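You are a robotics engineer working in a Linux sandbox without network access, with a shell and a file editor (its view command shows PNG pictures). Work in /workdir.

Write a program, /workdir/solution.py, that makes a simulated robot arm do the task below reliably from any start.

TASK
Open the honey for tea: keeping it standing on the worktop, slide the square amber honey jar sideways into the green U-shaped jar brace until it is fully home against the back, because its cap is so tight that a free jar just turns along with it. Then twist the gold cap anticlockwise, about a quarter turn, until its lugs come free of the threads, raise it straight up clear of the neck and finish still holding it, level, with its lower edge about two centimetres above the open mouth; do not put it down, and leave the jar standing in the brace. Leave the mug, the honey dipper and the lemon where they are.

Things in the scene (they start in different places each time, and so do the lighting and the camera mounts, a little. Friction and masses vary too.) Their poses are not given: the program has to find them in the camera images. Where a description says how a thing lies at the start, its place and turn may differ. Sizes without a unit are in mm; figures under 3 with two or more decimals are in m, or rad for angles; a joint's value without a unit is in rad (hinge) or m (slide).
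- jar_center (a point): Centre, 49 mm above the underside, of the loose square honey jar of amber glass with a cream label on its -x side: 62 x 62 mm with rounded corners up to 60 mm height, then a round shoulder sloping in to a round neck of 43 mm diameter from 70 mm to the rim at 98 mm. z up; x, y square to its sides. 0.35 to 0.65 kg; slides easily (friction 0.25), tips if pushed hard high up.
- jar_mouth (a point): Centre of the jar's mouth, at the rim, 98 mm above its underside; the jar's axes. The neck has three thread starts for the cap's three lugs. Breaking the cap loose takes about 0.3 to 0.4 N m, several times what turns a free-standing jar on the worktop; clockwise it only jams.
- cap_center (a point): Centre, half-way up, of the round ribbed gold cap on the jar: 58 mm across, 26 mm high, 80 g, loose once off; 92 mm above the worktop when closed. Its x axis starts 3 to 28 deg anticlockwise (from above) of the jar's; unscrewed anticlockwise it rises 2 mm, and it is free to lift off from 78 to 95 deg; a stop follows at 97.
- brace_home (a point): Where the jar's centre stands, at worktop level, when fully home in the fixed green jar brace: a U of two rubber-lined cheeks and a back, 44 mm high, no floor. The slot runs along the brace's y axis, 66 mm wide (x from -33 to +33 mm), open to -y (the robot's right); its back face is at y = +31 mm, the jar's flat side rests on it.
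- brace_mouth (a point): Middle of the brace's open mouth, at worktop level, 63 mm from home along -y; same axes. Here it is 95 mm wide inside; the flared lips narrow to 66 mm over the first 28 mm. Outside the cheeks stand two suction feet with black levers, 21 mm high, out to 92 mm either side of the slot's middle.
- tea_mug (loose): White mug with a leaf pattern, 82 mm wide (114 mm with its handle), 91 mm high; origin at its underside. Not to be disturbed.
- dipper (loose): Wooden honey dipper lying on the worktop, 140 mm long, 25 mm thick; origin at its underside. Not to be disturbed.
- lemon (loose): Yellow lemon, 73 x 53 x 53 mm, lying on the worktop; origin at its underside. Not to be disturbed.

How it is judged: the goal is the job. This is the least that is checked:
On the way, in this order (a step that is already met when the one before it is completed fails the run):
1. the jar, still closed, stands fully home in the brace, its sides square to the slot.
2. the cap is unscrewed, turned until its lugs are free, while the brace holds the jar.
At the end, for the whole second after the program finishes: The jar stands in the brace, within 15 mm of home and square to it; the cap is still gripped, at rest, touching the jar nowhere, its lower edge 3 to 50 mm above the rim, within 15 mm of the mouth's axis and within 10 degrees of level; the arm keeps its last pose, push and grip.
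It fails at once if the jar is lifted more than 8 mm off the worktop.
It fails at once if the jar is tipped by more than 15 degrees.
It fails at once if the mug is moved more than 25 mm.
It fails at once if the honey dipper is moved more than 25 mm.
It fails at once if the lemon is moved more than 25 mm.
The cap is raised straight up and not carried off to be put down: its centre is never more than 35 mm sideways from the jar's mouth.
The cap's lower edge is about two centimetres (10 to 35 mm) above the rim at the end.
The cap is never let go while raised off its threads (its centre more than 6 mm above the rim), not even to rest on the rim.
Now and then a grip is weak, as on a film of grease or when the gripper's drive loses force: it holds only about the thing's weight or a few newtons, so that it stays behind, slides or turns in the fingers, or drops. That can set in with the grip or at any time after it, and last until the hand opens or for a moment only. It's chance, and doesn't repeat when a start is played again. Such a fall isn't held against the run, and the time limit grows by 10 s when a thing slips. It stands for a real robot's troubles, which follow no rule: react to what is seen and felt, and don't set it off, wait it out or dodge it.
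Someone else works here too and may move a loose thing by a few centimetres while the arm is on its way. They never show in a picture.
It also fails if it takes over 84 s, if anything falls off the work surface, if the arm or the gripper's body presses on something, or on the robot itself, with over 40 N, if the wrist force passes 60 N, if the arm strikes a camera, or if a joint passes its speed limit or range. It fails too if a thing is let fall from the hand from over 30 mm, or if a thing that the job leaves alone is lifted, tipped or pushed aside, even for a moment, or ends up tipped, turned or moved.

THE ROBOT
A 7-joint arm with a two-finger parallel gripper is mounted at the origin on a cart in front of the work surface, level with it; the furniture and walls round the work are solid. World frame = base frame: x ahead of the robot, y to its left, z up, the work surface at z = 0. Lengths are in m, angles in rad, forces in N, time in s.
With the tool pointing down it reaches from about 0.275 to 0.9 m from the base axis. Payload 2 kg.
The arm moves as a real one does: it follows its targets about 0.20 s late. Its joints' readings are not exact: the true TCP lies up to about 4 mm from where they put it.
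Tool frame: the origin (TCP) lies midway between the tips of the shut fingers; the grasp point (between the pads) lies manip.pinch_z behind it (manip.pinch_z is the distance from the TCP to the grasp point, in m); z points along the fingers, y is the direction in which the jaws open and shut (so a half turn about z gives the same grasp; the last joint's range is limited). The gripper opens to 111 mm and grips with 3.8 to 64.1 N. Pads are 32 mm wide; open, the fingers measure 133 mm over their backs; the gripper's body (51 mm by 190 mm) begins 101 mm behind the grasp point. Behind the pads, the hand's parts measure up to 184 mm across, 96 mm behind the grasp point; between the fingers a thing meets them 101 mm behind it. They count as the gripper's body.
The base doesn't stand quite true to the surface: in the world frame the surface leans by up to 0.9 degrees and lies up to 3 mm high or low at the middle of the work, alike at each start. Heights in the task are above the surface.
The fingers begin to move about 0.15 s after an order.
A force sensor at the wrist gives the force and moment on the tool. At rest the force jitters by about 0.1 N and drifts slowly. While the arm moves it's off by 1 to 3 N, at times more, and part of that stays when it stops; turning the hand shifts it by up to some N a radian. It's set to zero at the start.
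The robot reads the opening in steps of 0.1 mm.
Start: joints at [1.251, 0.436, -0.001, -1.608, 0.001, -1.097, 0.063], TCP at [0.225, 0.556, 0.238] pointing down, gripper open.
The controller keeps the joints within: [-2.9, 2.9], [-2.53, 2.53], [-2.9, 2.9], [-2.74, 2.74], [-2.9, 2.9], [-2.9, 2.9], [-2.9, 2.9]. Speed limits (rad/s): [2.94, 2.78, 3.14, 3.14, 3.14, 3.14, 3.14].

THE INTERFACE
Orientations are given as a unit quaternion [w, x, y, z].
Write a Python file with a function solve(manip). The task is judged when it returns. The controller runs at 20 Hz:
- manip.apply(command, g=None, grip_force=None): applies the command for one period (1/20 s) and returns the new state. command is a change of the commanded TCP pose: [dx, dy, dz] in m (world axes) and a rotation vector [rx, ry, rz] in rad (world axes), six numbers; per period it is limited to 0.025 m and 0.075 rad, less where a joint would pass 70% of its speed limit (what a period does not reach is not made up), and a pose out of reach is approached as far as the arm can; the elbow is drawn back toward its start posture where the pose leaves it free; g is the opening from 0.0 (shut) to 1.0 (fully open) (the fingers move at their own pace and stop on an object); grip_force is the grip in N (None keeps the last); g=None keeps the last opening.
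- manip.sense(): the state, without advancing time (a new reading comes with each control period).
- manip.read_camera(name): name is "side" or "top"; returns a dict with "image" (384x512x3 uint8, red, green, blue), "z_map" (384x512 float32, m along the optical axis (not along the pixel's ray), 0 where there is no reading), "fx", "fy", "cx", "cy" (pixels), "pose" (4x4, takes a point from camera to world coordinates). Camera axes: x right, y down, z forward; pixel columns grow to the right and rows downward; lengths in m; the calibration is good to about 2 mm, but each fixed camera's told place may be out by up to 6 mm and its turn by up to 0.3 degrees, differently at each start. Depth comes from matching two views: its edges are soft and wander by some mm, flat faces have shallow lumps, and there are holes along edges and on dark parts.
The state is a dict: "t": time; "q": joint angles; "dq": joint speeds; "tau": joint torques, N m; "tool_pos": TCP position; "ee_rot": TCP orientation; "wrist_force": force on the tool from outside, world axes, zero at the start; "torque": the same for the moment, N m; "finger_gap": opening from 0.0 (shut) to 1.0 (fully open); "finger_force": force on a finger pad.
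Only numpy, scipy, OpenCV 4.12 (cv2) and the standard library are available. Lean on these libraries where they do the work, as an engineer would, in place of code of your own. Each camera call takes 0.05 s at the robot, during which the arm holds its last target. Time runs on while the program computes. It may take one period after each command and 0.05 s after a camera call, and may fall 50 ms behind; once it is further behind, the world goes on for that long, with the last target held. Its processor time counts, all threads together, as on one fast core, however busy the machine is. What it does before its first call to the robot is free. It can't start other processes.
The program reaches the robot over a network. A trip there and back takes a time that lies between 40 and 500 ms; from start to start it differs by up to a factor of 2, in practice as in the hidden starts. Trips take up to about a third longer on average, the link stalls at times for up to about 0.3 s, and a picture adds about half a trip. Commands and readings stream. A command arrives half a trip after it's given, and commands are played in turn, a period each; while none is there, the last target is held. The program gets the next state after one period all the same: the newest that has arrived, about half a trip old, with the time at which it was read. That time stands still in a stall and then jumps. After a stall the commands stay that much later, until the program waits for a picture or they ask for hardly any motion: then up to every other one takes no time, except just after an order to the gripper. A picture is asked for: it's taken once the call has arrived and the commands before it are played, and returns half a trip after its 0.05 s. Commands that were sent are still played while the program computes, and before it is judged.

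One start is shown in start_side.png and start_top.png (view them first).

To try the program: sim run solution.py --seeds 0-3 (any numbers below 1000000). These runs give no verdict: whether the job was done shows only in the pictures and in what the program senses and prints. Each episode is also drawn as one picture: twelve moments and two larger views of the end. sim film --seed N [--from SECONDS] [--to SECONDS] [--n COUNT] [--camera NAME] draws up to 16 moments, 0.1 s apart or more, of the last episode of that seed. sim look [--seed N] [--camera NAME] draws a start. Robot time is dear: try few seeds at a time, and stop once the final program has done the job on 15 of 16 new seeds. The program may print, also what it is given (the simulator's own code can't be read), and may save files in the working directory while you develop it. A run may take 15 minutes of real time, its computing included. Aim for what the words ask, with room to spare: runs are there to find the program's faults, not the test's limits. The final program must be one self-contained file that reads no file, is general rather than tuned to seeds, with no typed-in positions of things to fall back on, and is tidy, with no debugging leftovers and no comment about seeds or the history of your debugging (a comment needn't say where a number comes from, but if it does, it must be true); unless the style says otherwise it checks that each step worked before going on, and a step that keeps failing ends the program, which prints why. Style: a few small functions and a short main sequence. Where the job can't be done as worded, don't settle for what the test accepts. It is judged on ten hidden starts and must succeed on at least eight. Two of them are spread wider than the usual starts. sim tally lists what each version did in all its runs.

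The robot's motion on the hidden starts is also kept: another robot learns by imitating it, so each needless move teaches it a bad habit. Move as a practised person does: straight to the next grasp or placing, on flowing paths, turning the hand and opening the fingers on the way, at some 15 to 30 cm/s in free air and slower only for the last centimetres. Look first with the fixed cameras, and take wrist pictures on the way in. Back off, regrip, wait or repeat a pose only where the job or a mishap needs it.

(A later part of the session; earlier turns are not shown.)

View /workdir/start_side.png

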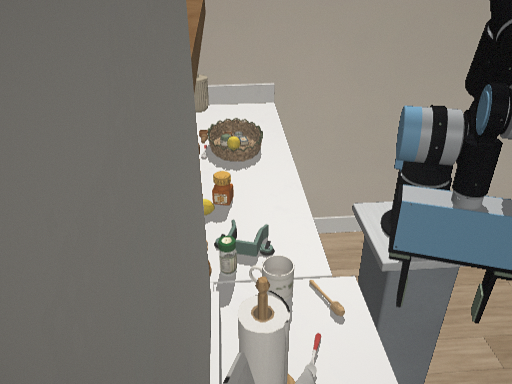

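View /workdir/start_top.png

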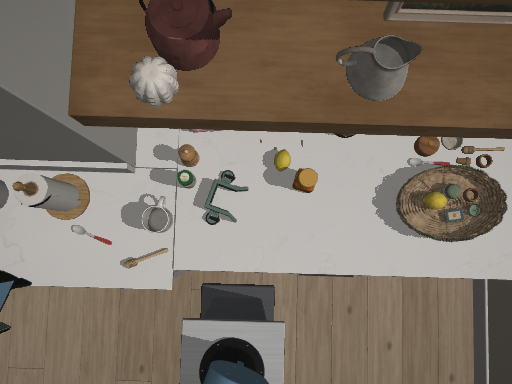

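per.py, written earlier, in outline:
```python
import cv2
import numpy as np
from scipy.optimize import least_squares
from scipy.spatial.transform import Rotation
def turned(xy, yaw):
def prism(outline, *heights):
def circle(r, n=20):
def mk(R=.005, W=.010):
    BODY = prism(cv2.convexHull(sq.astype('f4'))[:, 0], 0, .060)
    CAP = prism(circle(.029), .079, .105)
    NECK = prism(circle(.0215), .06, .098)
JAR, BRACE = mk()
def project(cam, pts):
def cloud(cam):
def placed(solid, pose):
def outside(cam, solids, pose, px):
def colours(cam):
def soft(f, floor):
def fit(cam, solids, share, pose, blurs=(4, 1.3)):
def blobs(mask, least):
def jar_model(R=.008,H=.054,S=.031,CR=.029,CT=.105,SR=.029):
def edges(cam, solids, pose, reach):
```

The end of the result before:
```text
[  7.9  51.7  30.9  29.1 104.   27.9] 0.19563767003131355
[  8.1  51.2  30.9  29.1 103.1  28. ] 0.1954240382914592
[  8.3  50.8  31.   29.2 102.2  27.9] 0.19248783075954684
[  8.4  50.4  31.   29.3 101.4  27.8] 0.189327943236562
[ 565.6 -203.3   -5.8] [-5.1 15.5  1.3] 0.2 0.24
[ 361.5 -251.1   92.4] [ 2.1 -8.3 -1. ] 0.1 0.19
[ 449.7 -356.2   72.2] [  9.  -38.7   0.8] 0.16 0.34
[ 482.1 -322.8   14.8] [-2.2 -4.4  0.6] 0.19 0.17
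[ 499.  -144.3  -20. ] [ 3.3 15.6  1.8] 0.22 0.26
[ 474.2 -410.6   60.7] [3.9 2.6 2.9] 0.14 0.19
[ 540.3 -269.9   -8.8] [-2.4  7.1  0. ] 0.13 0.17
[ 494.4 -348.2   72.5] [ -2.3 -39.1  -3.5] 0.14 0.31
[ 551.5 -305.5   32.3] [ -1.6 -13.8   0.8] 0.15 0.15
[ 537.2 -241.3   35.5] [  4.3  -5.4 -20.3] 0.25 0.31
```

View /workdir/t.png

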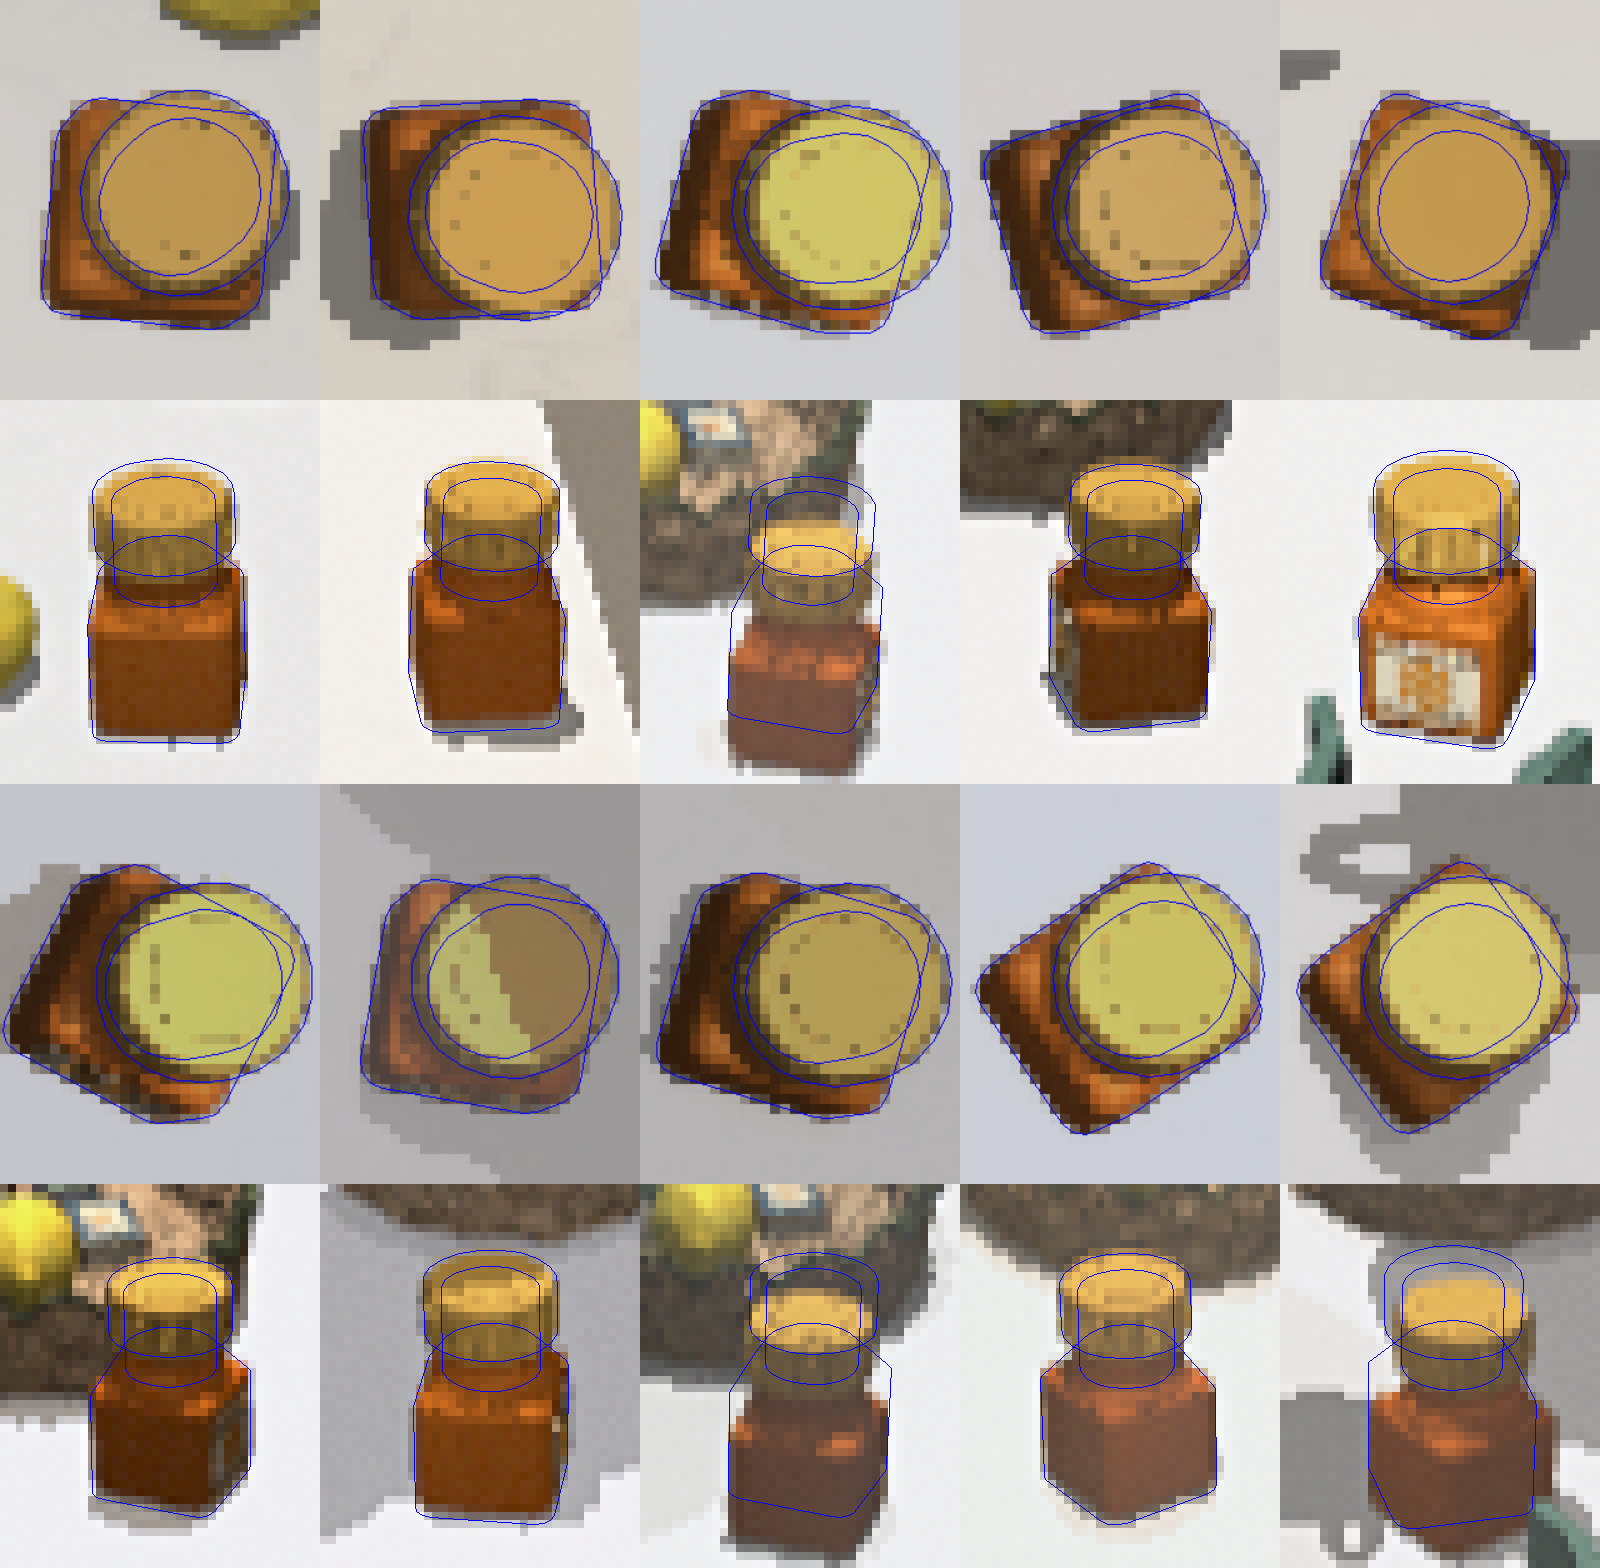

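```bash
cd /workdir; mkdir -p L; cat > ex.py <<'E'
import sys; sys.path.insert(0,'/workdir')
from per import *
import pickle,os
def solve(manip):
    log=[];pics=[]
    J=jar_model(.008,.052)
    c=manip.read_camera('top');pics.append(('top',c,manip.sense()))
    pts,warm,green=colours(c);z=pts[...,2]
    m=blobs((green>7)&(z>-.02)&(z<.07),150)[0]
    xy=pts[m][:,:2];ax=np.linalg.eigh(np.cov(xy.T))[1][:,1];ax*=np.sign(ax[0])
    b,eb=fit(c,BRACE,soft(green,12),np.r_[xy.mean(0),np.arctan2(ax[1],ax[0])])
    sh=(warm/(c['image'][...,0]+30.)>.16).astype('f4');cand=[]
    for m in blobs((warm>25)&(abs(z-.105)<.02),120):
        xy=np.median(pts[m],0)[:2]
        if xy[1]<b[1]: cand+=[fit(c,J,sh,np.r_[xy,a],(3,)) for a in (0,.52,1.05)]
    j,ej=min(cand,key=lambda x:x[1]);j,ej=refine(c,J,j);print(b,j)
    s=manip.sense();R=Rotation.from_quat(s['ee_rot'],scalar_first=True).as_matrix()
    cur=np.r_[s['tool_pos'],np.arctan2(R[1,0],R[0,0])]
    def step(p,tag,g=None,f=None):
        d=p-cur;cur[:]=p
        s=manip.apply([*d[:3],0,0,d[3]],g,f);R=Rotation.from_quat(s['ee_rot'],scalar_first=True).as_matrix()
        log.append((tag,s['t'],*cur,*s['tool_pos'],np.arctan2(R[1,0],R[0,0]),*s['wrist_force'],*s['torque'],s['finger_gap'],s['finger_force']));return s
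    def go(p,T,tag,**k):
        a=cur.copy();n=int(T*20)
        for i in range(1,n+1):
            u=i/n;step(a+(np.array(p)-a)*(3*u*u-2*u**3),tag,**k)
    def pic():
        for n in('side','top'):pics.append((n,manip.read_camera(n),manip.sense()))
    def F(s): return turned(s['wrist_force'][:2],-b[2])
    pic()
    go([*j[:2],.13,0],4,'app');go(cur,.4,'w');pic()
    go([*j[:2],.081,0],1,'down');go(cur,.3,'w');go(cur,1.5,'close',g=0.,f=40);pic()
    dy=(b[2]-j[2]+np.pi/4)%(np.pi/2)-np.pi/4
    at=lambda y:[*(b[:2]+turned([0,y],b[2])),.081,dy]
    go(at(-.11),2,'slide');go(cur,.5,'w');pic();f0=F(manip.sense())
    go(at(-.012),3,'ins');go(cur,.5,'w');f0=F(manip.sense())
    for y in np.arange(-.012,.015,.0003):
        s=step(np.array(at(y)),'seat')
        if F(s)[1]-f0[1]<-6:break
    go(cur,1,'w');pic();go(at(y-.003),.5,'back');go(cur,.7,'w')
    t0=manip.sense()['torque'][2]
    for i in range(120):
        s=step(cur+[0,0,0,np.radians(1)],'twist')
        if (i>50 and s['torque'][2]-t0<-.45) or np.linalg.norm(s['wrist_force'])>30:break
    go(cur,1,'w');pic();go(cur-[0,0,0,np.radians(16)],.8,'untw');go(cur,.5,'w')
    go(cur+[0,0,.005,0],1,'lift');go(cur,.7,'w')
    go(cur+[0,0,.032,0],1.5,'lift');go(cur,.7,'w');pic()
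    pickle.dump((log,pics,b,j),open('/workdir/L/ex%d.pkl'%os.getpid(),'wb'))
E
sim run ex.py --seeds 3; ls L pics; cat > pl.py <<'E'
import pickle,sys,glob,os,numpy as np
log,pics,b,j=pickle.load(open(max(glob.glob('L/ex*'),key=os.path.getmtime),'rb'))
for i,r in enumerate(log):
    if i%(8 if r[0]=='app' else 3 if r[0]!='close' else 2)==0: print('%-5s %5.2f | %6.1f %6.1f %6.1f %6.1f | %5.1f %5.1f %5.1f %5.1f | %5.1f %5.1f %5.1f | %5.2f %5.2f %6.3f | %.3f %.1f'%(r[0],r[1],*np.array(r[2:6])*[1e3,1e3,1e3,57.3],*(np.array(r[6:10])-r[2:6])*[1e3,1e3,1e3,57.3],*r[10:]))
E
python pl.py
```

```text
seed 3: ran (35.0 s, 0.09 s of it while the program computed)
  peaks (forces smoothed over 0.04 s; joint_speed as a share of its limit): {'wrist_N': 30.51, 'joint_speed': 0.29}
  printed:
    [0.49413038 0.0648137  0.02697394] [ 0.48211803 -0.32247279  0.25745477]
seed 3 drawn, picture: /workdir/pics/film_11_3.png
1 run
L:
ex1104.pkl

pics:
film_11_3.png
app    0.77 |  224.5  555.5  237.7   68.0 |  -0.1   0.4   0.0   0.0 |   0.0  -0.1  -0.0 |  0.00 -0.01 -0.001 | 1.000 0.0
app    1.17 |  233.5  525.1  234.0   65.6 |  -8.5  27.5   2.9   2.2 |  -0.0   0.7  -0.6 |  0.04  0.02  0.001 | 1.000 0.0
app    1.57 |  254.4  453.8  225.2   60.1 | -17.7  61.7   8.2   4.8 |  -0.4  -0.5   0.0 |  0.03  0.02  0.003 | 1.000 0.0
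app    1.97 |  284.2  352.2  212.8   52.2 | -24.8  87.4  11.7   6.8 |   0.6  -0.7  -0.4 |  0.00  0.01 -0.006 | 1.000 0.0
app    2.37 |  319.8  230.8  197.9   42.8 | -29.3 104.1  14.0   8.1 |   0.8   0.5  -0.1 | -0.00  0.01 -0.002 | 1.000 0.0
app    2.77 |  358.1  100.3  181.9   32.7 | -31.3 112.1  15.1   8.7 |   0.7  -1.2  -0.7 | -0.01  0.00 -0.010 | 1.000 0.0
app    3.16 |  396.0  -29.0  166.0   22.7 | -31.8 114.2  15.9   8.8 |  -0.4  -0.7  -1.0 | -0.03  0.00 -0.006 | 1.000 0.0
app    3.56 |  430.5 -146.4  151.6   13.6 | -29.8 103.6  14.3   7.8 |  -0.1  -0.6   0.1 | -0.01 -0.00 -0.013 | 1.000 0.0
app    3.97 |  458.3 -241.4  139.9    6.3 | -23.9  79.8  11.9   5.9 |   0.5  -2.2   0.4 | -0.04  0.01 -0.015 | 1.000 0.0
app    4.35 |  476.5 -303.5  132.3    1.5 | -17.3  54.1   8.8   4.0 |   0.5  -2.9  -0.7 | -0.04  0.00 -0.017 | 1.000 0.0
w      4.82 |  482.1 -322.5  130.0    0.0 |  -3.5  10.9   2.5   0.7 |   0.3  -1.7  -0.5 | -0.04 -0.01 -0.011 | 1.000 0.0
w      4.97 |  482.1 -322.5  130.0    0.0 |  -0.9   3.4   1.0   0.2 |   0.1  -2.1  -0.6 | -0.05  0.01 -0.019 | 1.000 0.0
w      5.12 |  482.1 -322.5  130.0    0.0 |  -0.2   1.7   0.2   0.1 |   0.7  -2.2  -0.5 | -0.03  0.01 -0.016 | 1.000 0.0
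down   5.80 |  482.1 -322.5  127.0    0.0 |   0.3   0.6   3.7   0.0 |   0.7  -1.9  -0.4 | -0.02  0.00 -0.015 | 1.000 0.0
down   5.95 |  482.1 -322.5  119.4    0.0 |   0.3   0.5  10.9   0.0 |   0.7  -1.9  -0.3 | -0.03  0.01 -0.022 | 1.000 0.0
down   6.09 |  482.1 -322.5  109.2    0.0 |   0.5   0.5  19.4   0.0 |   0.4  -1.8  -0.2 | -0.02  0.00 -0.016 | 1.000 0.0
down   6.23 |  482.1 -322.5   98.2    0.0 |   0.8   0.2  25.6   0.0 |  -0.2  -2.2   0.3 | -0.03  0.01 -0.021 | 1.000 0.0
down   6.39 |  482.1 -322.5   88.7    0.0 |   0.4   0.3  24.6  -0.0 |   0.5  -1.6  -0.6 | -0.02  0.00 -0.013 | 1.000 0.0
down   6.55 |  482.1 -322.5   82.4    0.0 |   0.1   0.4  19.1  -0.0 |   0.1  -1.8  -0.4 | -0.03  0.01 -0.015 | 1.000 0.0
w      6.70 |  482.1 -322.5   81.0    0.0 |   0.0   0.5  10.8  -0.0 |   0.2  -1.6  -0.5 | -0.02  0.01 -0.026 | 1.000 0.0
w      6.84 |  482.1 -322.5   81.0    0.0 |  -0.0   0.5   4.3  -0.0 |   0.1  -1.9  -1.0 | -0.02  0.01 -0.015 | 1.000 0.0
close  6.99 |  482.1 -322.5   81.0    0.0 |   0.1   0.5   1.5  -0.0 |   0.6  -2.2  -0.3 | -0.03 -0.00 -0.021 | 1.000 0.0
close  7.08 |  482.1 -322.5   81.0    0.0 |   0.1   0.5   0.7  -0.0 |   0.4  -2.2  -0.2 | -0.02  0.00 -0.018 | 1.000 0.0
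close  7.20 |  482.1 -322.5   81.0    0.0 |  -0.0   0.6   0.1   0.0 |   0.3  -2.2  -0.3 | -0.02  0.00 -0.020 | 1.000 0.0
close  7.30 |  482.1 -322.5   81.0    0.0 |   0.1   0.5   0.2   0.0 |   0.3  -2.2  -0.4 | -0.03  0.01 -0.021 | 0.944 0.0
close  7.32 |  482.1 -322.5   81.0    0.0 |   0.1   0.5   0.3   0.0 |   0.2  -2.2  -0.4 | -0.02  0.01 -0.022 | 0.912 0.0
close  7.49 |  482.1 -322.5   81.0    0.0 |   0.3   0.7   0.7  -0.0 |   2.1  -4.1  -1.4 | -0.19 -0.25 -0.025 | 0.519 40.0
close  7.60 |  482.1 -322.5   81.0    0.0 |   0.3   0.7   0.7   0.0 |   0.8  -1.2  -0.6 |  0.16 -0.07 -0.005 | 0.519 40.0
close  7.70 |  482.1 -322.5   81.0    0.0 |   0.3   0.7   0.7   0.0 |   0.4  -1.9  -0.4 |  0.09  0.01  0.025 | 0.521 22.4
close  7.79 |  482.1 -322.5   81.0    0.0 |   0.2   0.5   0.7   0.0 |   0.6  -1.4  -0.5 |  0.16 -0.05  0.016 | 0.522 7.1
close  7.90 |  482.1 -322.5   81.0    0.0 |   0.2   0.5   0.7   0.0 |   0.5  -1.4  -0.5 |  0.17 -0.03  0.016 | 0.522 6.9
close  8.00 |  482.1 -322.5   81.0    0.0 |   0.2   0.5   0.7  -0.0 |   0.5  -1.3  -0.6 |  0.18 -0.02  0.018 | 0.522 6.9
close  8.09 |  482.1 -322.5   81.0    0.0 |   0.2   0.5   0.7  -0.0 |   0.5  -1.3  -0.6 |  0.18 -0.02  0.022 | 0.522 6.9
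close  8.20 |  482.1 -322.5   81.0    0.0 |   0.2   0.5   0.7  -0.0 |   0.6  -1.3  -0.6 |  0.20 -0.02  0.018 | 0.522 6.9
close  8.30 |  482.1 -322.5   81.0    0.0 |   0.2   0.5   0.7  -0.0 |   0.5  -1.2  -0.6 |  0.20 -0.02  0.016 | 0.522 6.9
close  8.37 |  482.1 -322.5   81.0    0.0 |   0.2   0.5   0.7  -0.0 |   0.5  -1.3  -0.6 |  0.20 -0.02  0.017 | 0.522 6.9
slide  9.02 |  482.1 -322.0   81.0   -0.0 |   0.2  -0.1   0.7   0.0 |   0.4  -1.2  -0.4 |  0.21  0.01  0.012 | 0.522 6.9
slide  9.16 |  482.5 -314.7   81.0   -0.4 |  -0.2  -7.4   0.7   0.4 |   0.4  -1.3  -0.4 |  0.16  0.03  0.016 | 0.522 6.9
slide  9.30 |  483.3 -300.0   81.0   -1.1 |  -1.0 -22.0   0.7   0.9 |   0.2  -3.6  -0.4 | -0.33  0.02  0.008 | 0.522 6.9
slide  9.46 |  484.5 -279.1   81.0   -2.1 |  -2.2 -37.2   0.8   1.5 |  -0.0  -5.2   0.3 | -0.59  0.04 -0.014 | 0.521 6.9
slide  9.58 |  485.8 -253.6   81.0   -3.3 |  -2.5 -50.5   0.7   2.4 |  -0.2  -5.0   1.0 | -0.57  0.06 -0.012 | 0.521 6.9
slide  9.74 |  487.4 -224.9   81.0   -4.6 |  -2.5 -58.1   0.7   2.9 |   0.7  -4.9   0.7 | -0.54  0.04 -0.010 | 0.521 6.9
slide  9.91 |  489.0 -194.2   81.0   -6.1 |  -2.5 -61.7   0.9   3.1 |   0.5  -4.6   1.0 | -0.55  0.04 -0.016 | 0.521 6.9
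slide 10.06 |  490.7 -163.1   81.0   -7.6 |  -2.6 -64.7   0.9   3.2 |   0.2  -3.7   0.0 | -0.53  0.04 -0.009 | 0.521 6.9
slide 10.20 |  492.4 -132.9   81.0   -9.0 |  -2.7 -66.3   1.0   3.4 |  -0.2  -4.2   0.6 | -0.53  0.04 -0.019 | 0.521 6.9
slide 10.33 |  493.9 -105.0   81.0  -10.4 |  -2.8 -66.6   1.0   3.4 |  -0.5  -5.3   0.6 | -0.52  0.04 -0.014 | 0.521 6.9
slide 10.51 |  495.2  -80.9   81.0  -11.5 |  -2.4 -55.9   1.0   3.0 |  -0.6  -3.7   0.8 | -0.50  0.04 -0.015 | 0.521 6.9
slide 10.63 |  496.2  -62.0   81.0  -12.4 |  -2.3 -51.9   1.0   2.8 |  -0.4  -4.7  -0.5 | -0.51  0.04 -0.015 | 0.521 6.9
slide 10.81 |  496.9  -49.6   81.0  -13.0 |  -1.7 -35.1   0.9   2.0 |  -0.2  -3.5  -0.2 | -0.47  0.03 -0.018 | 0.521 6.9
slide 10.95 |  497.1  -45.1   81.0  -13.2 |  -1.1 -20.4   0.9   1.4 |   0.3  -3.8  -0.1 | -0.45  0.04 -0.016 | 0.521 6.9
w     11.08 |  497.1  -45.1   81.0  -13.2 |  -0.5  -7.7   0.9   0.8 |   0.2  -3.3  -0.3 | -0.42  0.05 -0.016 | 0.521 6.9
w     11.25 |  497.1  -45.1   81.0  -13.2 |  -0.1  -1.6   0.8   0.1 |  -0.2  -3.9   0.1 | -0.46  0.04 -0.010 | 0.521 6.9
w     11.41 |  497.1  -45.1   81.0  -13.2 |  -0.1  -0.6   0.8  -0.1 |  -0.2  -4.4   0.1 | -0.53  0.09 -0.020 | 0.521 6.9
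ins   12.12 |  497.1  -44.8   81.0  -13.2 |   0.1   0.1   0.7  -0.0 |  -0.8  -4.3  -0.0 | -0.49  0.19 -0.017 | 0.521 6.9
ins   12.28 |  497.0  -43.2   81.0  -13.2 |   0.2  -1.5   0.7  -0.0 |  -0.8  -4.3   0.0 | -0.50  0.20 -0.017 | 0.521 6.9
ins   12.42 |  497.0  -40.4   81.0  -13.2 |   0.4  -4.0   0.7  -0.0 |  -0.4  -4.4  -0.2 | -0.51  0.14 -0.014 | 0.521 6.9
ins   12.55 |  496.9  -36.5   81.0  -13.2 |   0.6  -7.0   0.7  -0.0 |  -0.1  -4.2  -0.7 | -0.47  0.05 -0.011 | 0.521 6.9
ins   12.72 |  496.7  -31.6   81.0  -13.2 |   0.6  -9.5   0.7  -0.1 |   0.3  -4.2  -0.7 | -0.51  0.00 -0.019 | 0.521 6.9
ins   12.87 |  496.6  -26.0   81.0  -13.2 |   0.6 -11.3   0.7  -0.0 |   0.1  -4.3  -0.4 | -0.50 -0.00 -0.013 | 0.521 6.9
ins   12.99 |  496.4  -19.7   81.0  -13.2 |   0.7 -13.5   0.8  -0.0 |   0.4  -4.3  -0.2 | -0.52  0.00 -0.021 | 0.521 6.9
ins   13.16 |  496.2  -13.0   81.0  -13.2 |   0.7 -14.2   0.8   0.0 |   0.2  -4.5  -0.2 | -0.53  0.00 -0.014 | 0.521 6.9
ins   13.32 |  496.0   -5.9   81.0  -13.2 |   0.7 -14.6   0.7   0.0 |   0.1  -4.5   0.4 | -0.52  0.01 -0.016 | 0.521 6.9
ins   13.47 |  495.8    1.4   81.0  -13.2 |   0.7 -15.2   0.7   0.0 |   0.6  -4.6   0.2 | -0.52  0.00 -0.023 | 0.521 6.9
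ins   13.62 |  495.6    8.7   81.0  -13.2 |   0.7 -16.0   0.7   0.0 |   0.3  -4.9  -0.5 | -0.52  0.01 -0.029 | 0.521 6.9
ins   13.77 |  495.4   16.0   81.0  -13.2 |   0.7 -16.0   0.7   0.0 |  -0.4  -5.0   0.6 | -0.52  0.00 -0.028 | 0.521 6.9
ins   13.93 |  495.3   23.0   81.0  -13.2 |   0.7 -14.9   0.7   0.0 |  -0.0  -4.3   0.2 | -0.51 -0.01 -0.017 | 0.521 6.9
ins   14.07 |  495.1   29.6   81.0  -13.2 |   0.6 -14.7   0.7   0.0 |  -0.7  -4.2   0.4 | -0.51  0.01 -0.020 | 0.521 6.9
ins   14.22 |  494.9   35.6   81.0  -13.2 |   0.6 -13.7   0.7   0.0 |   0.4  -4.9   0.1 | -0.52 -0.00 -0.015 | 0.521 6.9
ins   14.38 |  494.8   41.0   81.0  -13.2 |   0.6 -12.4   0.7   0.0 |   0.4  -4.4   0.2 | -0.52 -0.00 -0.016 | 0.521 6.9
ins   14.53 |  494.6   45.6   81.0  -13.2 |   0.5 -10.9   0.7   0.0 |   0.1  -4.0  -0.0 | -0.51 -0.00 -0.017 | 0.521 6.9
ins   14.68 |  494.6   49.1   81.0  -13.2 |   0.3  -9.0   0.6   0.0 |   0.1  -4.6  -0.2 | -0.50 -0.00 -0.018 | 0.521 6.9
ins   14.82 |  494.5   51.6   81.0  -13.2 |   0.1  -6.8   0.5   0.0 |   0.1  -4.6   0.2 | -0.51 -0.00 -0.021 | 0.521 6.9
ins   14.93 |  494.5   52.7   81.0  -13.2 |  -0.0  -5.3   0.5   0.0 |  -0.0  -4.6  -0.0 | -0.52 -0.01 -0.016 | 0.521 6.9
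w     14.93 |  494.5   52.8   81.0  -13.2 |  -0.0  -5.3   0.5   0.0 |  -0.0  -4.6  -0.0 | -0.52 -0.01 -0.016 | 0.521 6.9
w     15.25 |  494.5   52.8   81.0  -13.2 |   0.1  -0.4   0.5   0.0 |   0.1  -4.1  -0.7 | -0.45  0.02 -0.024 | 0.521 6.9
w     15.43 |  494.5   52.8   81.0  -13.2 |   0.1   0.1   0.7  -0.0 |  -0.0  -4.2  -0.8 | -0.45  0.09 -0.014 | 0.521 6.9
seat  15.57 |  494.5   52.8   81.0  -13.2 |   0.2   0.5   0.7   0.0 |  -0.1  -4.3  -1.0 | -0.45  0.10 -0.025 | 0.521 6.9
seat  15.72 |  494.4   53.7   81.0  -13.2 |   0.3  -0.0   0.8   0.0 |   0.2  -4.3  -1.0 | -0.45  0.09 -0.023 | 0.521 6.9
seat  15.86 |  494.4   54.6   81.0  -13.2 |   0.4  -0.7   0.9   0.1 |  -0.4  -4.0  -0.7 | -0.40  0.21 -0.014 | 0.521 6.9
seat  16.02 |  494.4   55.5   81.0  -13.2 |   0.7  -1.7   0.9   0.0 |  -0.4  -3.7  -0.5 | -0.29  0.19 -0.012 | 0.521 6.9
seat  16.17 |  494.4   56.4   81.0  -13.2 |   0.6  -2.5   0.9   0.0 |   0.6  -4.5  -0.3 | -0.49 -0.02 -0.006 | 0.521 6.9
seat  16.32 |  494.3   57.3   81.0  -13.2 |   0.6  -3.1   0.9  -0.1 |   0.3  -4.7   0.3 | -0.53  0.01 -0.010 | 0.521 6.9
seat  16.48 |  494.3   58.2   81.0  -13.2 |   0.5  -3.1   0.8  -0.1 |   0.2  -4.7   0.3 | -0.53  0.01 -0.017 | 0.521 6.9
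seat  16.62 |  494.3   59.1   81.0  -13.2 |   0.4  -2.7   0.7  -0.0 |   0.1  -4.4   0.1 | -0.51  0.00 -0.020 | 0.521 6.9
seat  16.76 |  494.3   60.0   81.0  -13.2 |   0.4  -2.6   0.7  -0.0 |   0.2  -4.6  -0.0 | -0.52  0.00 -0.022 | 0.521 6.9
seat  16.93 |  494.2   60.9   81.0  -13.2 |   0.3  -2.5   0.7  -0.0 |  -0.0  -4.1  -0.0 | -0.52 -0.00 -0.019 | 0.521 6.9
seat  17.07 |  494.2   61.8   81.0  -13.2 |   0.3  -2.5   0.7  -0.0 |   0.3  -4.3   0.1 | -0.52 -0.01 -0.017 | 0.521 6.9
seat  17.22 |  494.2   62.7   81.0  -13.2 |   0.3  -2.5   0.7  -0.0 |   0.5  -4.3   0.2 | -0.52 -0.01 -0.012 | 0.521 6.9
seat  17.38 |  494.2   63.6   81.0  -13.2 |   0.3  -2.5   0.7  -0.0 |   0.4  -4.4   0.2 | -0.52 -0.01 -0.017 | 0.521 6.9
seat  17.52 |  494.1   64.5   81.0  -13.2 |   0.3  -2.5   0.7  -0.0 |   0.3  -4.2  -0.1 | -0.52  0.00 -0.020 | 0.521 6.9
seat  17.68 |  494.1   65.4   81.0  -13.2 |   0.3  -2.5   0.7  -0.0 |   0.4  -4.6   0.2 | -0.53 -0.00 -0.015 | 0.521 6.9
seat  17.82 |  494.1   66.3   81.0  -13.2 |   0.2  -2.5   0.6   0.0 |   0.1  -4.7  -0.3 | -0.66  0.03 -0.021 | 0.521 6.9
seat  17.96 |  494.1   67.2   81.0  -13.2 |   0.2  -2.9   0.6   0.0 |   0.1  -5.7   0.1 | -0.84  0.05  0.012 | 0.521 6.9
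seat  18.11 |  494.0   68.1   81.0  -13.2 |   0.2  -2.8   0.6  -0.0 |  -0.0  -6.0  -0.3 | -0.85  0.05  0.007 | 0.521 6.9
seat  18.27 |  494.0   69.0   81.0  -13.2 |  -0.0  -2.7   0.6  -0.0 |   0.4  -5.9  -0.1 | -0.86  0.05  0.007 | 0.521 6.9
seat  18.43 |  494.0   69.9   81.0  -13.2 |  -0.1  -2.6   0.5  -0.0 |   0.2  -6.1  -0.1 | -0.87  0.05  0.001 | 0.521 6.9
seat  18.57 |  494.0   70.8   81.0  -13.2 |  -0.0  -2.5   0.6  -0.0 |   0.3  -6.0  -0.6 | -0.85  0.06  0.004 | 0.521 6.9
seat  18.71 |  493.9   71.7   81.0  -13.2 |   0.1  -2.6   0.7  -0.0 |   0.1  -6.0  -0.5 | -0.93  0.06  0.003 | 0.521 6.9
seat  18.88 |  493.9   72.6   81.0  -13.2 |  -0.1  -3.0   0.7  -0.0 |  -0.5  -7.7   0.1 | -1.35  0.21 -0.004 | 0.521 6.9
seat  19.02 |  493.9   73.5   81.0  -13.2 |  -0.3  -3.4   0.7  -0.0 |  -0.7  -8.6   0.3 | -1.48  0.26 -0.022 | 0.522 6.9
seat  19.17 |  493.9   74.4   81.0  -13.2 |  -0.5  -3.5   0.7  -0.0 |  -0.9  -8.8   0.3 | -1.57  0.30 -0.033 | 0.523 6.9
seat  19.32 |  493.8   75.3   81.0  -13.2 |  -0.6  -3.6   0.7  -0.0 |  -1.1  -9.1   0.6 | -1.63  0.33 -0.029 | 0.524 6.9
seat  19.46 |  493.8   76.2   81.0  -13.2 |  -0.7  -3.7   0.7  -0.0 |  -1.3  -9.1   0.6 | -1.66  0.36 -0.036 | 0.527 6.9
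seat  19.59 |  493.8   77.1   81.0  -13.2 |  -0.7  -3.9   0.7  -0.0 |  -1.2  -9.4   0.7 | -1.71  0.38 -0.038 | 0.528 6.9
seat  19.76 |  493.8   78.0   81.0  -13.2 |  -0.7  -3.8   0.8  -0.0 |  -1.1  -9.6   0.9 | -1.74  0.39 -0.044 | 0.531 6.9
seat  19.93 |  493.8   78.9   81.0  -13.2 |  -0.7  -3.8   0.8  -0.0 |  -1.4  -9.3   1.3 | -1.73  0.40 -0.039 | 0.533 6.9
w     20.07 |  493.7   79.5   81.0  -13.2 |  -0.7  -3.5   0.8  -0.0 |  -1.5  -9.2   1.2 | -1.80  0.41 -0.047 | 0.535 6.9
w     20.21 |  493.7   79.5   81.0  -13.2 |  -0.7  -2.7   0.9  -0.0 |  -1.3  -8.1   0.0 | -1.48  0.35 -0.044 | 0.538 6.9
w     20.38 |  493.7   79.5   81.0  -13.2 |  -0.8  -1.8   0.9  -0.0 |  -1.7 -10.7   1.6 | -2.14  0.40 -0.053 | 0.532 39.9
w     20.52 |  493.7   79.5   81.0  -13.2 |  -0.8  -1.6   1.0  -0.0 |  -1.6 -11.4   2.2 | -2.35  0.41 -0.058 | 0.532 39.9
w     20.67 |  493.7   79.5   81.0  -13.2 |  -0.8  -1.6   1.0  -0.0 |  -1.6 -11.3   1.9 | -2.29  0.42 -0.048 | 0.532 39.9
w     20.82 |  493.7   79.5   81.0  -13.2 |  -0.8  -1.6   1.0  -0.0 |  -1.7 -11.3   2.1 | -2.32  0.43 -0.044 | 0.532 39.9
w     20.98 |  493.7   79.5   81.0  -13.2 |  -0.8  -1.6   1.0  -0.0 |  -1.6 -11.5   2.4 | -2.39  0.43 -0.055 | 0.532 39.9
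back  21.63 |  493.7   79.2   81.0  -13.2 |  -0.8  -1.2   1.0  -0.0 |  -1.8 -12.0   3.0 | -2.49  0.45 -0.063 | 0.532 39.9
back  21.77 |  493.8   78.0   81.0  -13.2 |  -0.8  -0.1   1.0  -0.0 |  -1.7 -12.0   3.1 | -2.49  0.45 -0.055 | 0.532 39.9
back  21.93 |  493.8   76.8   81.0  -13.2 |  -0.9   1.1   1.0  -0.0 |  -1.8 -12.0   3.2 | -2.49  0.46 -0.060 | 0.532 39.9
w     22.06 |  493.8   76.5   81.0  -13.2 |  -0.8   1.3   0.9   0.0 |  -1.8  -9.7   1.5 | -1.94  0.50 -0.063 | 0.532 39.9
w     22.21 |  493.8   76.5   81.0  -13.2 |  -0.7   1.0   0.8   0.1 |  -2.1  -7.3   0.7 | -1.27  0.58 -0.066 | 0.532 39.9
w     22.38 |  493.8   76.5   81.0  -13.2 |  -0.7   0.8   0.8   0.1 |  -2.4  -6.3   0.9 | -1.10  0.62 -0.065 | 0.532 39.9
w     22.52 |  493.8   76.5   81.0  -13.2 |  -0.6   0.8   0.8   0.1 |  -2.8  -6.6   0.6 | -1.09  0.75 -0.077 | 0.532 39.9
w     22.69 |  493.8   76.5   81.0  -13.2 |  -0.5   0.7   0.8   0.0 |  -3.2  -6.1   1.0 | -0.98  0.81 -0.071 | 0.532 39.9
twist 22.84 |  493.8   76.5   81.0  -11.2 |  -0.4   0.6   0.7  -2.0 |  -3.3  -5.8   1.1 | -0.95  0.86 -0.076 | 0.532 39.9
twist 22.98 |  493.8   76.5   81.0   -8.2 |  -0.5   0.6   0.7  -4.9 |  -3.0  -7.0   1.9 | -1.25  0.83 -0.132 | 0.532 39.9
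twist 23.13 |  493.8   76.5   81.0   -5.2 |  -0.6   0.5   0.8  -6.2 |  -3.3  -7.6   3.2 | -1.42  0.89 -0.138 | 0.532 39.9
twist 23.28 |  493.8   76.5   81.0   -2.2 |  -0.7   0.3   0.8  -6.6 |  -3.2  -7.8   3.4 | -1.48  0.96 -0.134 | 0.532 39.9
twist 23.40 |  493.8   76.5   81.0    0.8 |  -0.8   0.2   0.9  -7.4 |  -4.0  -7.6   5.7 | -1.29  1.13 -0.127 | 0.532 39.9
twist 23.58 |  493.8   76.5   81.0    3.8 |  -1.0  -0.0   1.0  -6.9 |  -4.4  -8.3   5.5 | -1.56  1.17 -0.145 | 0.532 39.9
twist 23.73 |  493.8   76.5   81.0    6.8 |  -1.0  -0.3   1.0  -6.9 |  -3.9  -8.7   5.9 | -1.82  1.10 -0.141 | 0.532 40.0
twist 23.86 |  493.8   76.5   81.0    9.8 |  -0.9  -0.5   1.0  -7.4 |  -3.8  -9.0   5.8 | -1.96  1.08 -0.153 | 0.532 40.0
twist 24.02 |  493.8   76.5   81.0   12.8 |  -0.9  -0.8   1.1  -7.1 |  -3.2  -9.4   6.6 | -2.12  1.08 -0.154 | 0.532 40.0
twist 24.18 |  493.8   76.5   81.0   15.8 |  -1.0  -1.0   1.1  -7.0 |  -4.0 -10.3   6.9 | -2.25  1.10 -0.160 | 0.532 40.0
twist 24.33 |  493.8   76.5   81.0   18.8 |  -1.0  -1.2   1.2  -7.0 |  -3.8 -10.4   7.2 | -2.36  1.10 -0.150 | 0.532 40.0
twist 24.48 |  493.8   76.5   81.0   21.8 |  -1.0  -1.4   1.2  -7.0 |  -4.1 -11.5   8.3 | -2.45  1.12 -0.155 | 0.532 40.0
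twist 24.64 |  493.8   76.5   81.0   24.8 |  -1.0  -1.6   1.3  -6.8 |  -3.8 -12.0   8.7 | -2.57  1.14 -0.155 | 0.532 40.0
twist 24.77 |  493.8   76.5   81.0   27.8 |  -1.0  -1.8   1.3  -7.3 |  -3.6 -12.5   8.7 | -2.69  1.09 -0.173 | 0.532 40.0
twist 24.93 |  493.8   76.5   81.0   30.8 |  -0.8  -2.0   1.4  -7.2 |  -3.3 -12.6   9.0 | -2.83  1.01 -0.165 | 0.532 40.0
twist 25.08 |  493.8   76.5   81.0   33.8 |  -0.6  -2.2   1.5  -7.0 |  -3.1 -13.0   9.2 | -2.96  0.93 -0.162 | 0.532 40.0
twist 25.23 |  493.8   76.5   81.0   36.8 |  -0.3  -2.4   1.6  -7.0 |  -2.6 -13.3  10.0 | -3.08  0.85 -0.167 | 0.532 40.0
twist 25.36 |  493.8   76.5   81.0   39.8 |  -0.1  -2.5   1.7  -7.5 |  -2.2 -14.1  10.5 | -3.15  0.77 -0.162 | 0.532 40.0
twist 25.52 |  493.8   76.5   81.0   42.8 |   0.1  -2.5   1.8  -7.2 |  -2.1 -14.1  10.6 | -3.19  0.69 -0.168 | 0.532 40.0
twist 25.67 |  493.8   76.5   81.0   45.8 |   0.3  -2.5   1.8  -7.3 |  -1.8 -14.4  11.1 | -3.21  0.64 -0.161 | 0.532 40.0
twist 25.83 |  493.8   76.5   81.0   48.8 |   0.6  -2.4   1.9  -7.0 |  -1.4 -13.9  11.0 | -3.17  0.56 -0.156 | 0.532 40.0
twist 25.98 |  493.8   76.5   81.0   51.8 |   0.8  -2.4   1.9  -7.0 |  -1.3 -13.9  10.4 | -3.18  0.51 -0.159 | 0.532 40.0
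twist 26.13 |  493.8   76.5   81.0   54.8 |   0.9  -2.3   2.0  -7.0 |  -1.0 -12.9  11.2 | -3.17  0.45 -0.161 | 0.531 40.0
twist 26.27 |  493.8   76.5   81.0   57.8 |   0.7  -2.6   1.9  -7.2 |  -2.5 -13.9  12.6 | -3.34  0.78 -0.368 | 0.531 40.0
w     26.44 |  493.8   76.5   81.0   59.8 |   0.2  -3.0   1.9  -6.1 |  -3.6 -15.1  14.8 | -3.72  0.97 -0.805 | 0.531 40.0
w     26.58 |  493.8   76.5   81.0   59.8 |  -0.4  -3.6   2.1  -3.2 |  -6.9 -16.9  24.0 | -3.91  1.44 -0.509 | 0.531 40.0
w     26.73 |  493.8   76.5   81.0   59.8 |  -0.7  -4.2   2.4  -1.2 |  -7.1 -19.0  23.0 | -4.35  1.40 -0.683 | 0.532 40.0
w     26.89 |  493.8   76.5   81.0   59.8 |  -0.8  -4.5   2.6  -0.5 |  -3.8 -17.2  14.1 | -3.95  0.81 -0.690 | 0.531 40.1
w     27.02 |  493.8   76.5   81.0   59.8 |  -0.8  -4.4   2.7  -0.4 |  -4.0 -17.7  14.1 | -4.09  0.83 -0.730 | 0.531 40.1
w     27.18 |  493.8   76.5   81.0   59.8 |  -0.8  -4.4   2.6  -0.3 |  -4.5 -17.9  15.0 | -4.13  0.93 -0.744 | 0.531 40.1
w     27.32 |  493.8   76.5   81.0   59.8 |  -0.8  -4.4   2.6  -0.3 |  -4.8 -17.9  15.4 | -4.15  0.99 -0.747 | 0.531 40.1
untw  28.02 |  493.8   76.5   81.0   59.1 |  -0.8  -4.4   2.6   0.4 |  -5.3 -18.2  15.7 | -4.16  1.08 -0.741 | 0.531 40.1
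untw  28.18 |  493.8   76.5   81.0   56.1 |  -0.8  -4.4   2.6   3.4 |  -5.1 -18.1  15.5 | -4.15  1.08 -0.727 | 0.531 40.1
untw  28.32 |  493.8   76.5   81.0   51.8 |  -0.7  -4.2   2.6   6.9 |  -5.3 -16.7  15.8 | -3.79  1.14 -0.409 | 0.531 40.1
untw  28.46 |  493.8   76.5   81.0   47.5 |  -0.6  -3.8   2.7   9.1 |  -5.5 -14.6  16.1 | -3.41  1.21 -0.207 | 0.531 40.0
untw  28.62 |  493.8   76.5   81.0   44.5 |   0.0  -2.8   2.7   8.2 |  -4.0 -12.6  15.2 | -2.81  1.05 -0.147 | 0.531 40.0
w     28.76 |  493.8   76.5   81.0   43.8 |   0.9  -1.9   2.6   5.4 |  -0.9 -11.3  10.5 | -2.67  0.41 -0.133 | 0.531 40.0
w     28.92 |  493.8   76.5   81.0   43.8 |   1.1  -1.5   2.4   2.1 |  -1.8 -11.3   9.4 | -2.60  0.55  0.009 | 0.531 40.0
w     29.05 |  493.8   76.5   81.0   43.8 |   1.1  -1.5   2.3   0.8 |  -1.8 -11.4  10.0 | -2.62  0.58  0.011 | 0.531 40.0
w     29.23 |  493.8   76.5   81.0   43.8 |   1.1  -1.5   2.4   0.2 |  -2.0 -11.1   9.6 | -2.57  0.61  0.009 | 0.531 40.0
lift  29.37 |  493.8   76.5   81.3   43.8 |   1.1  -1.5   2.1   0.1 |  -2.1 -11.0   9.7 | -2.54  0.62  0.009 | 0.531 40.0
lift  29.52 |  493.8   76.5   82.1   43.8 |   1.1  -1.5   1.3   0.1 |  -1.9 -10.9   9.5 | -2.53  0.61  0.012 | 0.531 40.0
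lift  29.67 |  493.8   76.5   83.1   43.8 |   1.0  -1.5   0.4   0.0 |  -1.6 -10.6   8.7 | -2.45  0.57 -0.003 | 0.531 40.0
lift  29.82 |  493.8   76.5   84.2   43.8 |   1.0  -1.3  -0.5   0.0 |  -1.4 -10.0   8.0 | -2.35  0.51 -0.010 | 0.531 40.0
lift  29.98 |  493.8   76.5   85.2   43.8 |   0.9  -1.1  -1.1   0.0 |  -1.1  -9.5   7.0 | -2.18  0.40 -0.009 | 0.531 40.0
lift  30.12 |  493.8   76.5   85.9   43.8 |   0.8  -0.7  -1.0   0.0 |  -0.8  -8.4   5.1 | -1.87  0.36 -0.025 | 0.531 40.0
w     30.26 |  493.8   76.5   86.0   43.8 |   0.8  -0.2  -0.4   0.0 |  -1.0  -7.0   3.2 | -1.54  0.32 -0.026 | 0.531 40.0
w     30.42 |  493.8   76.5   86.0   43.8 |   0.7   0.2   0.2   0.0 |  -0.5  -6.4   1.5 | -1.33  0.28 -0.025 | 0.531 39.9
w     30.57 |  493.8   76.5   86.0   43.8 |   0.7   0.4   0.5   0.0 |  -0.6  -6.0   1.0 | -1.25  0.27 -0.015 | 0.531 39.9
w     30.73 |  493.8   76.5   86.0   43.8 |   0.7   0.4   0.6   0.0 |  -0.7  -5.8   0.8 | -1.20  0.26 -0.016 | 0.531 39.9
w     30.85 |  493.8   76.5   86.0   43.8 |   0.7   0.5   0.7   0.0 |  -0.7  -5.7   0.6 | -1.18  0.27 -0.025 | 0.531 39.9
lift  31.03 |  493.8   76.5   86.4   43.8 |   0.7   0.5   0.5   0.0 |  -0.5  -5.0   0.2 | -1.05  0.21 -0.011 | 0.531 39.9
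lift  31.18 |  493.8   76.5   88.4   43.8 |   0.6   0.7  -1.2   0.0 |  -0.3  -4.9  -0.2 | -1.00  0.18 -0.017 | 0.531 39.9
lift  31.31 |  493.8   76.5   91.6   43.8 |   0.5   0.7  -4.3   0.0 |  -0.0  -4.6  -0.7 | -0.93  0.13 -0.018 | 0.531 39.9
lift  31.47 |  493.8   76.5   95.8   43.8 |   0.2   0.7  -7.8   0.0 |   0.4  -3.8  -1.3 | -0.76  0.02 -0.016 | 0.531 39.9
lift  31.62 |  493.8   76.5  100.4   43.8 |  -0.0   0.9  -9.4   0.0 |  -0.1  -2.5  -1.0 | -0.46  0.14 -0.013 | 0.531 39.9
lift  31.77 |  493.8   76.5  105.2   43.8 |   0.6   1.1  -9.7   0.0 |   0.7  -2.4  -1.0 | -0.31 -0.06 -0.007 | 0.531 39.9
lift  31.93 |  493.8   76.5  109.7   43.8 |   0.6   1.0  -9.6  -0.0 |   0.7  -1.8  -1.6 | -0.31 -0.05 -0.012 | 0.531 39.9
lift  32.08 |  493.8   76.5  113.6   43.8 |   0.3   1.1  -8.9  -0.0 |   0.4  -0.7  -1.2 | -0.01  0.01 -0.006 | 0.531 39.9
lift  32.23 |  493.8   76.5  116.4   43.8 |   0.3   0.9  -7.3  -0.0 |   0.3  -0.8  -1.3 | -0.01  0.01 -0.010 | 0.531 39.9
lift  32.38 |  493.8   76.5  117.9   43.8 |   0.3   0.6  -4.7  -0.0 |  -0.1  -1.1  -1.0 | -0.02  0.01 -0.010 | 0.531 39.9
w     32.52 |  493.8   76.5  118.0   43.8 |   0.3   0.5  -1.7  -0.0 |   0.1  -1.2  -1.2 | -0.02  0.01 -0.007 | 0.531 39.9
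w     32.67 |  493.8   76.5  118.0   43.8 |   0.3   0.5   0.0  -0.0 |   0.5  -0.9  -0.9 | -0.02  0.01 -0.002 | 0.531 39.9
w     32.82 |  493.8   76.5  118.0   43.8 |   0.2   0.4   0.5  -0.0 |   0.4  -0.7  -1.0 | -0.01  0.01 -0.003 | 0.531 39.9
w     32.98 |  493.8   76.5  118.0   43.8 |   0.2   0.4   0.5  -0.0 |   0.4  -0.9  -1.0 | -0.02  0.01 -0.004 | 0.531 39.9
w     33.11 |  493.8   76.5  118.0   43.8 |   0.2   0.3   0.6  -0.0 |   0.4  -0.6  -0.8 | -0.01  0.00 -0.004 | 0.531 39.9
```

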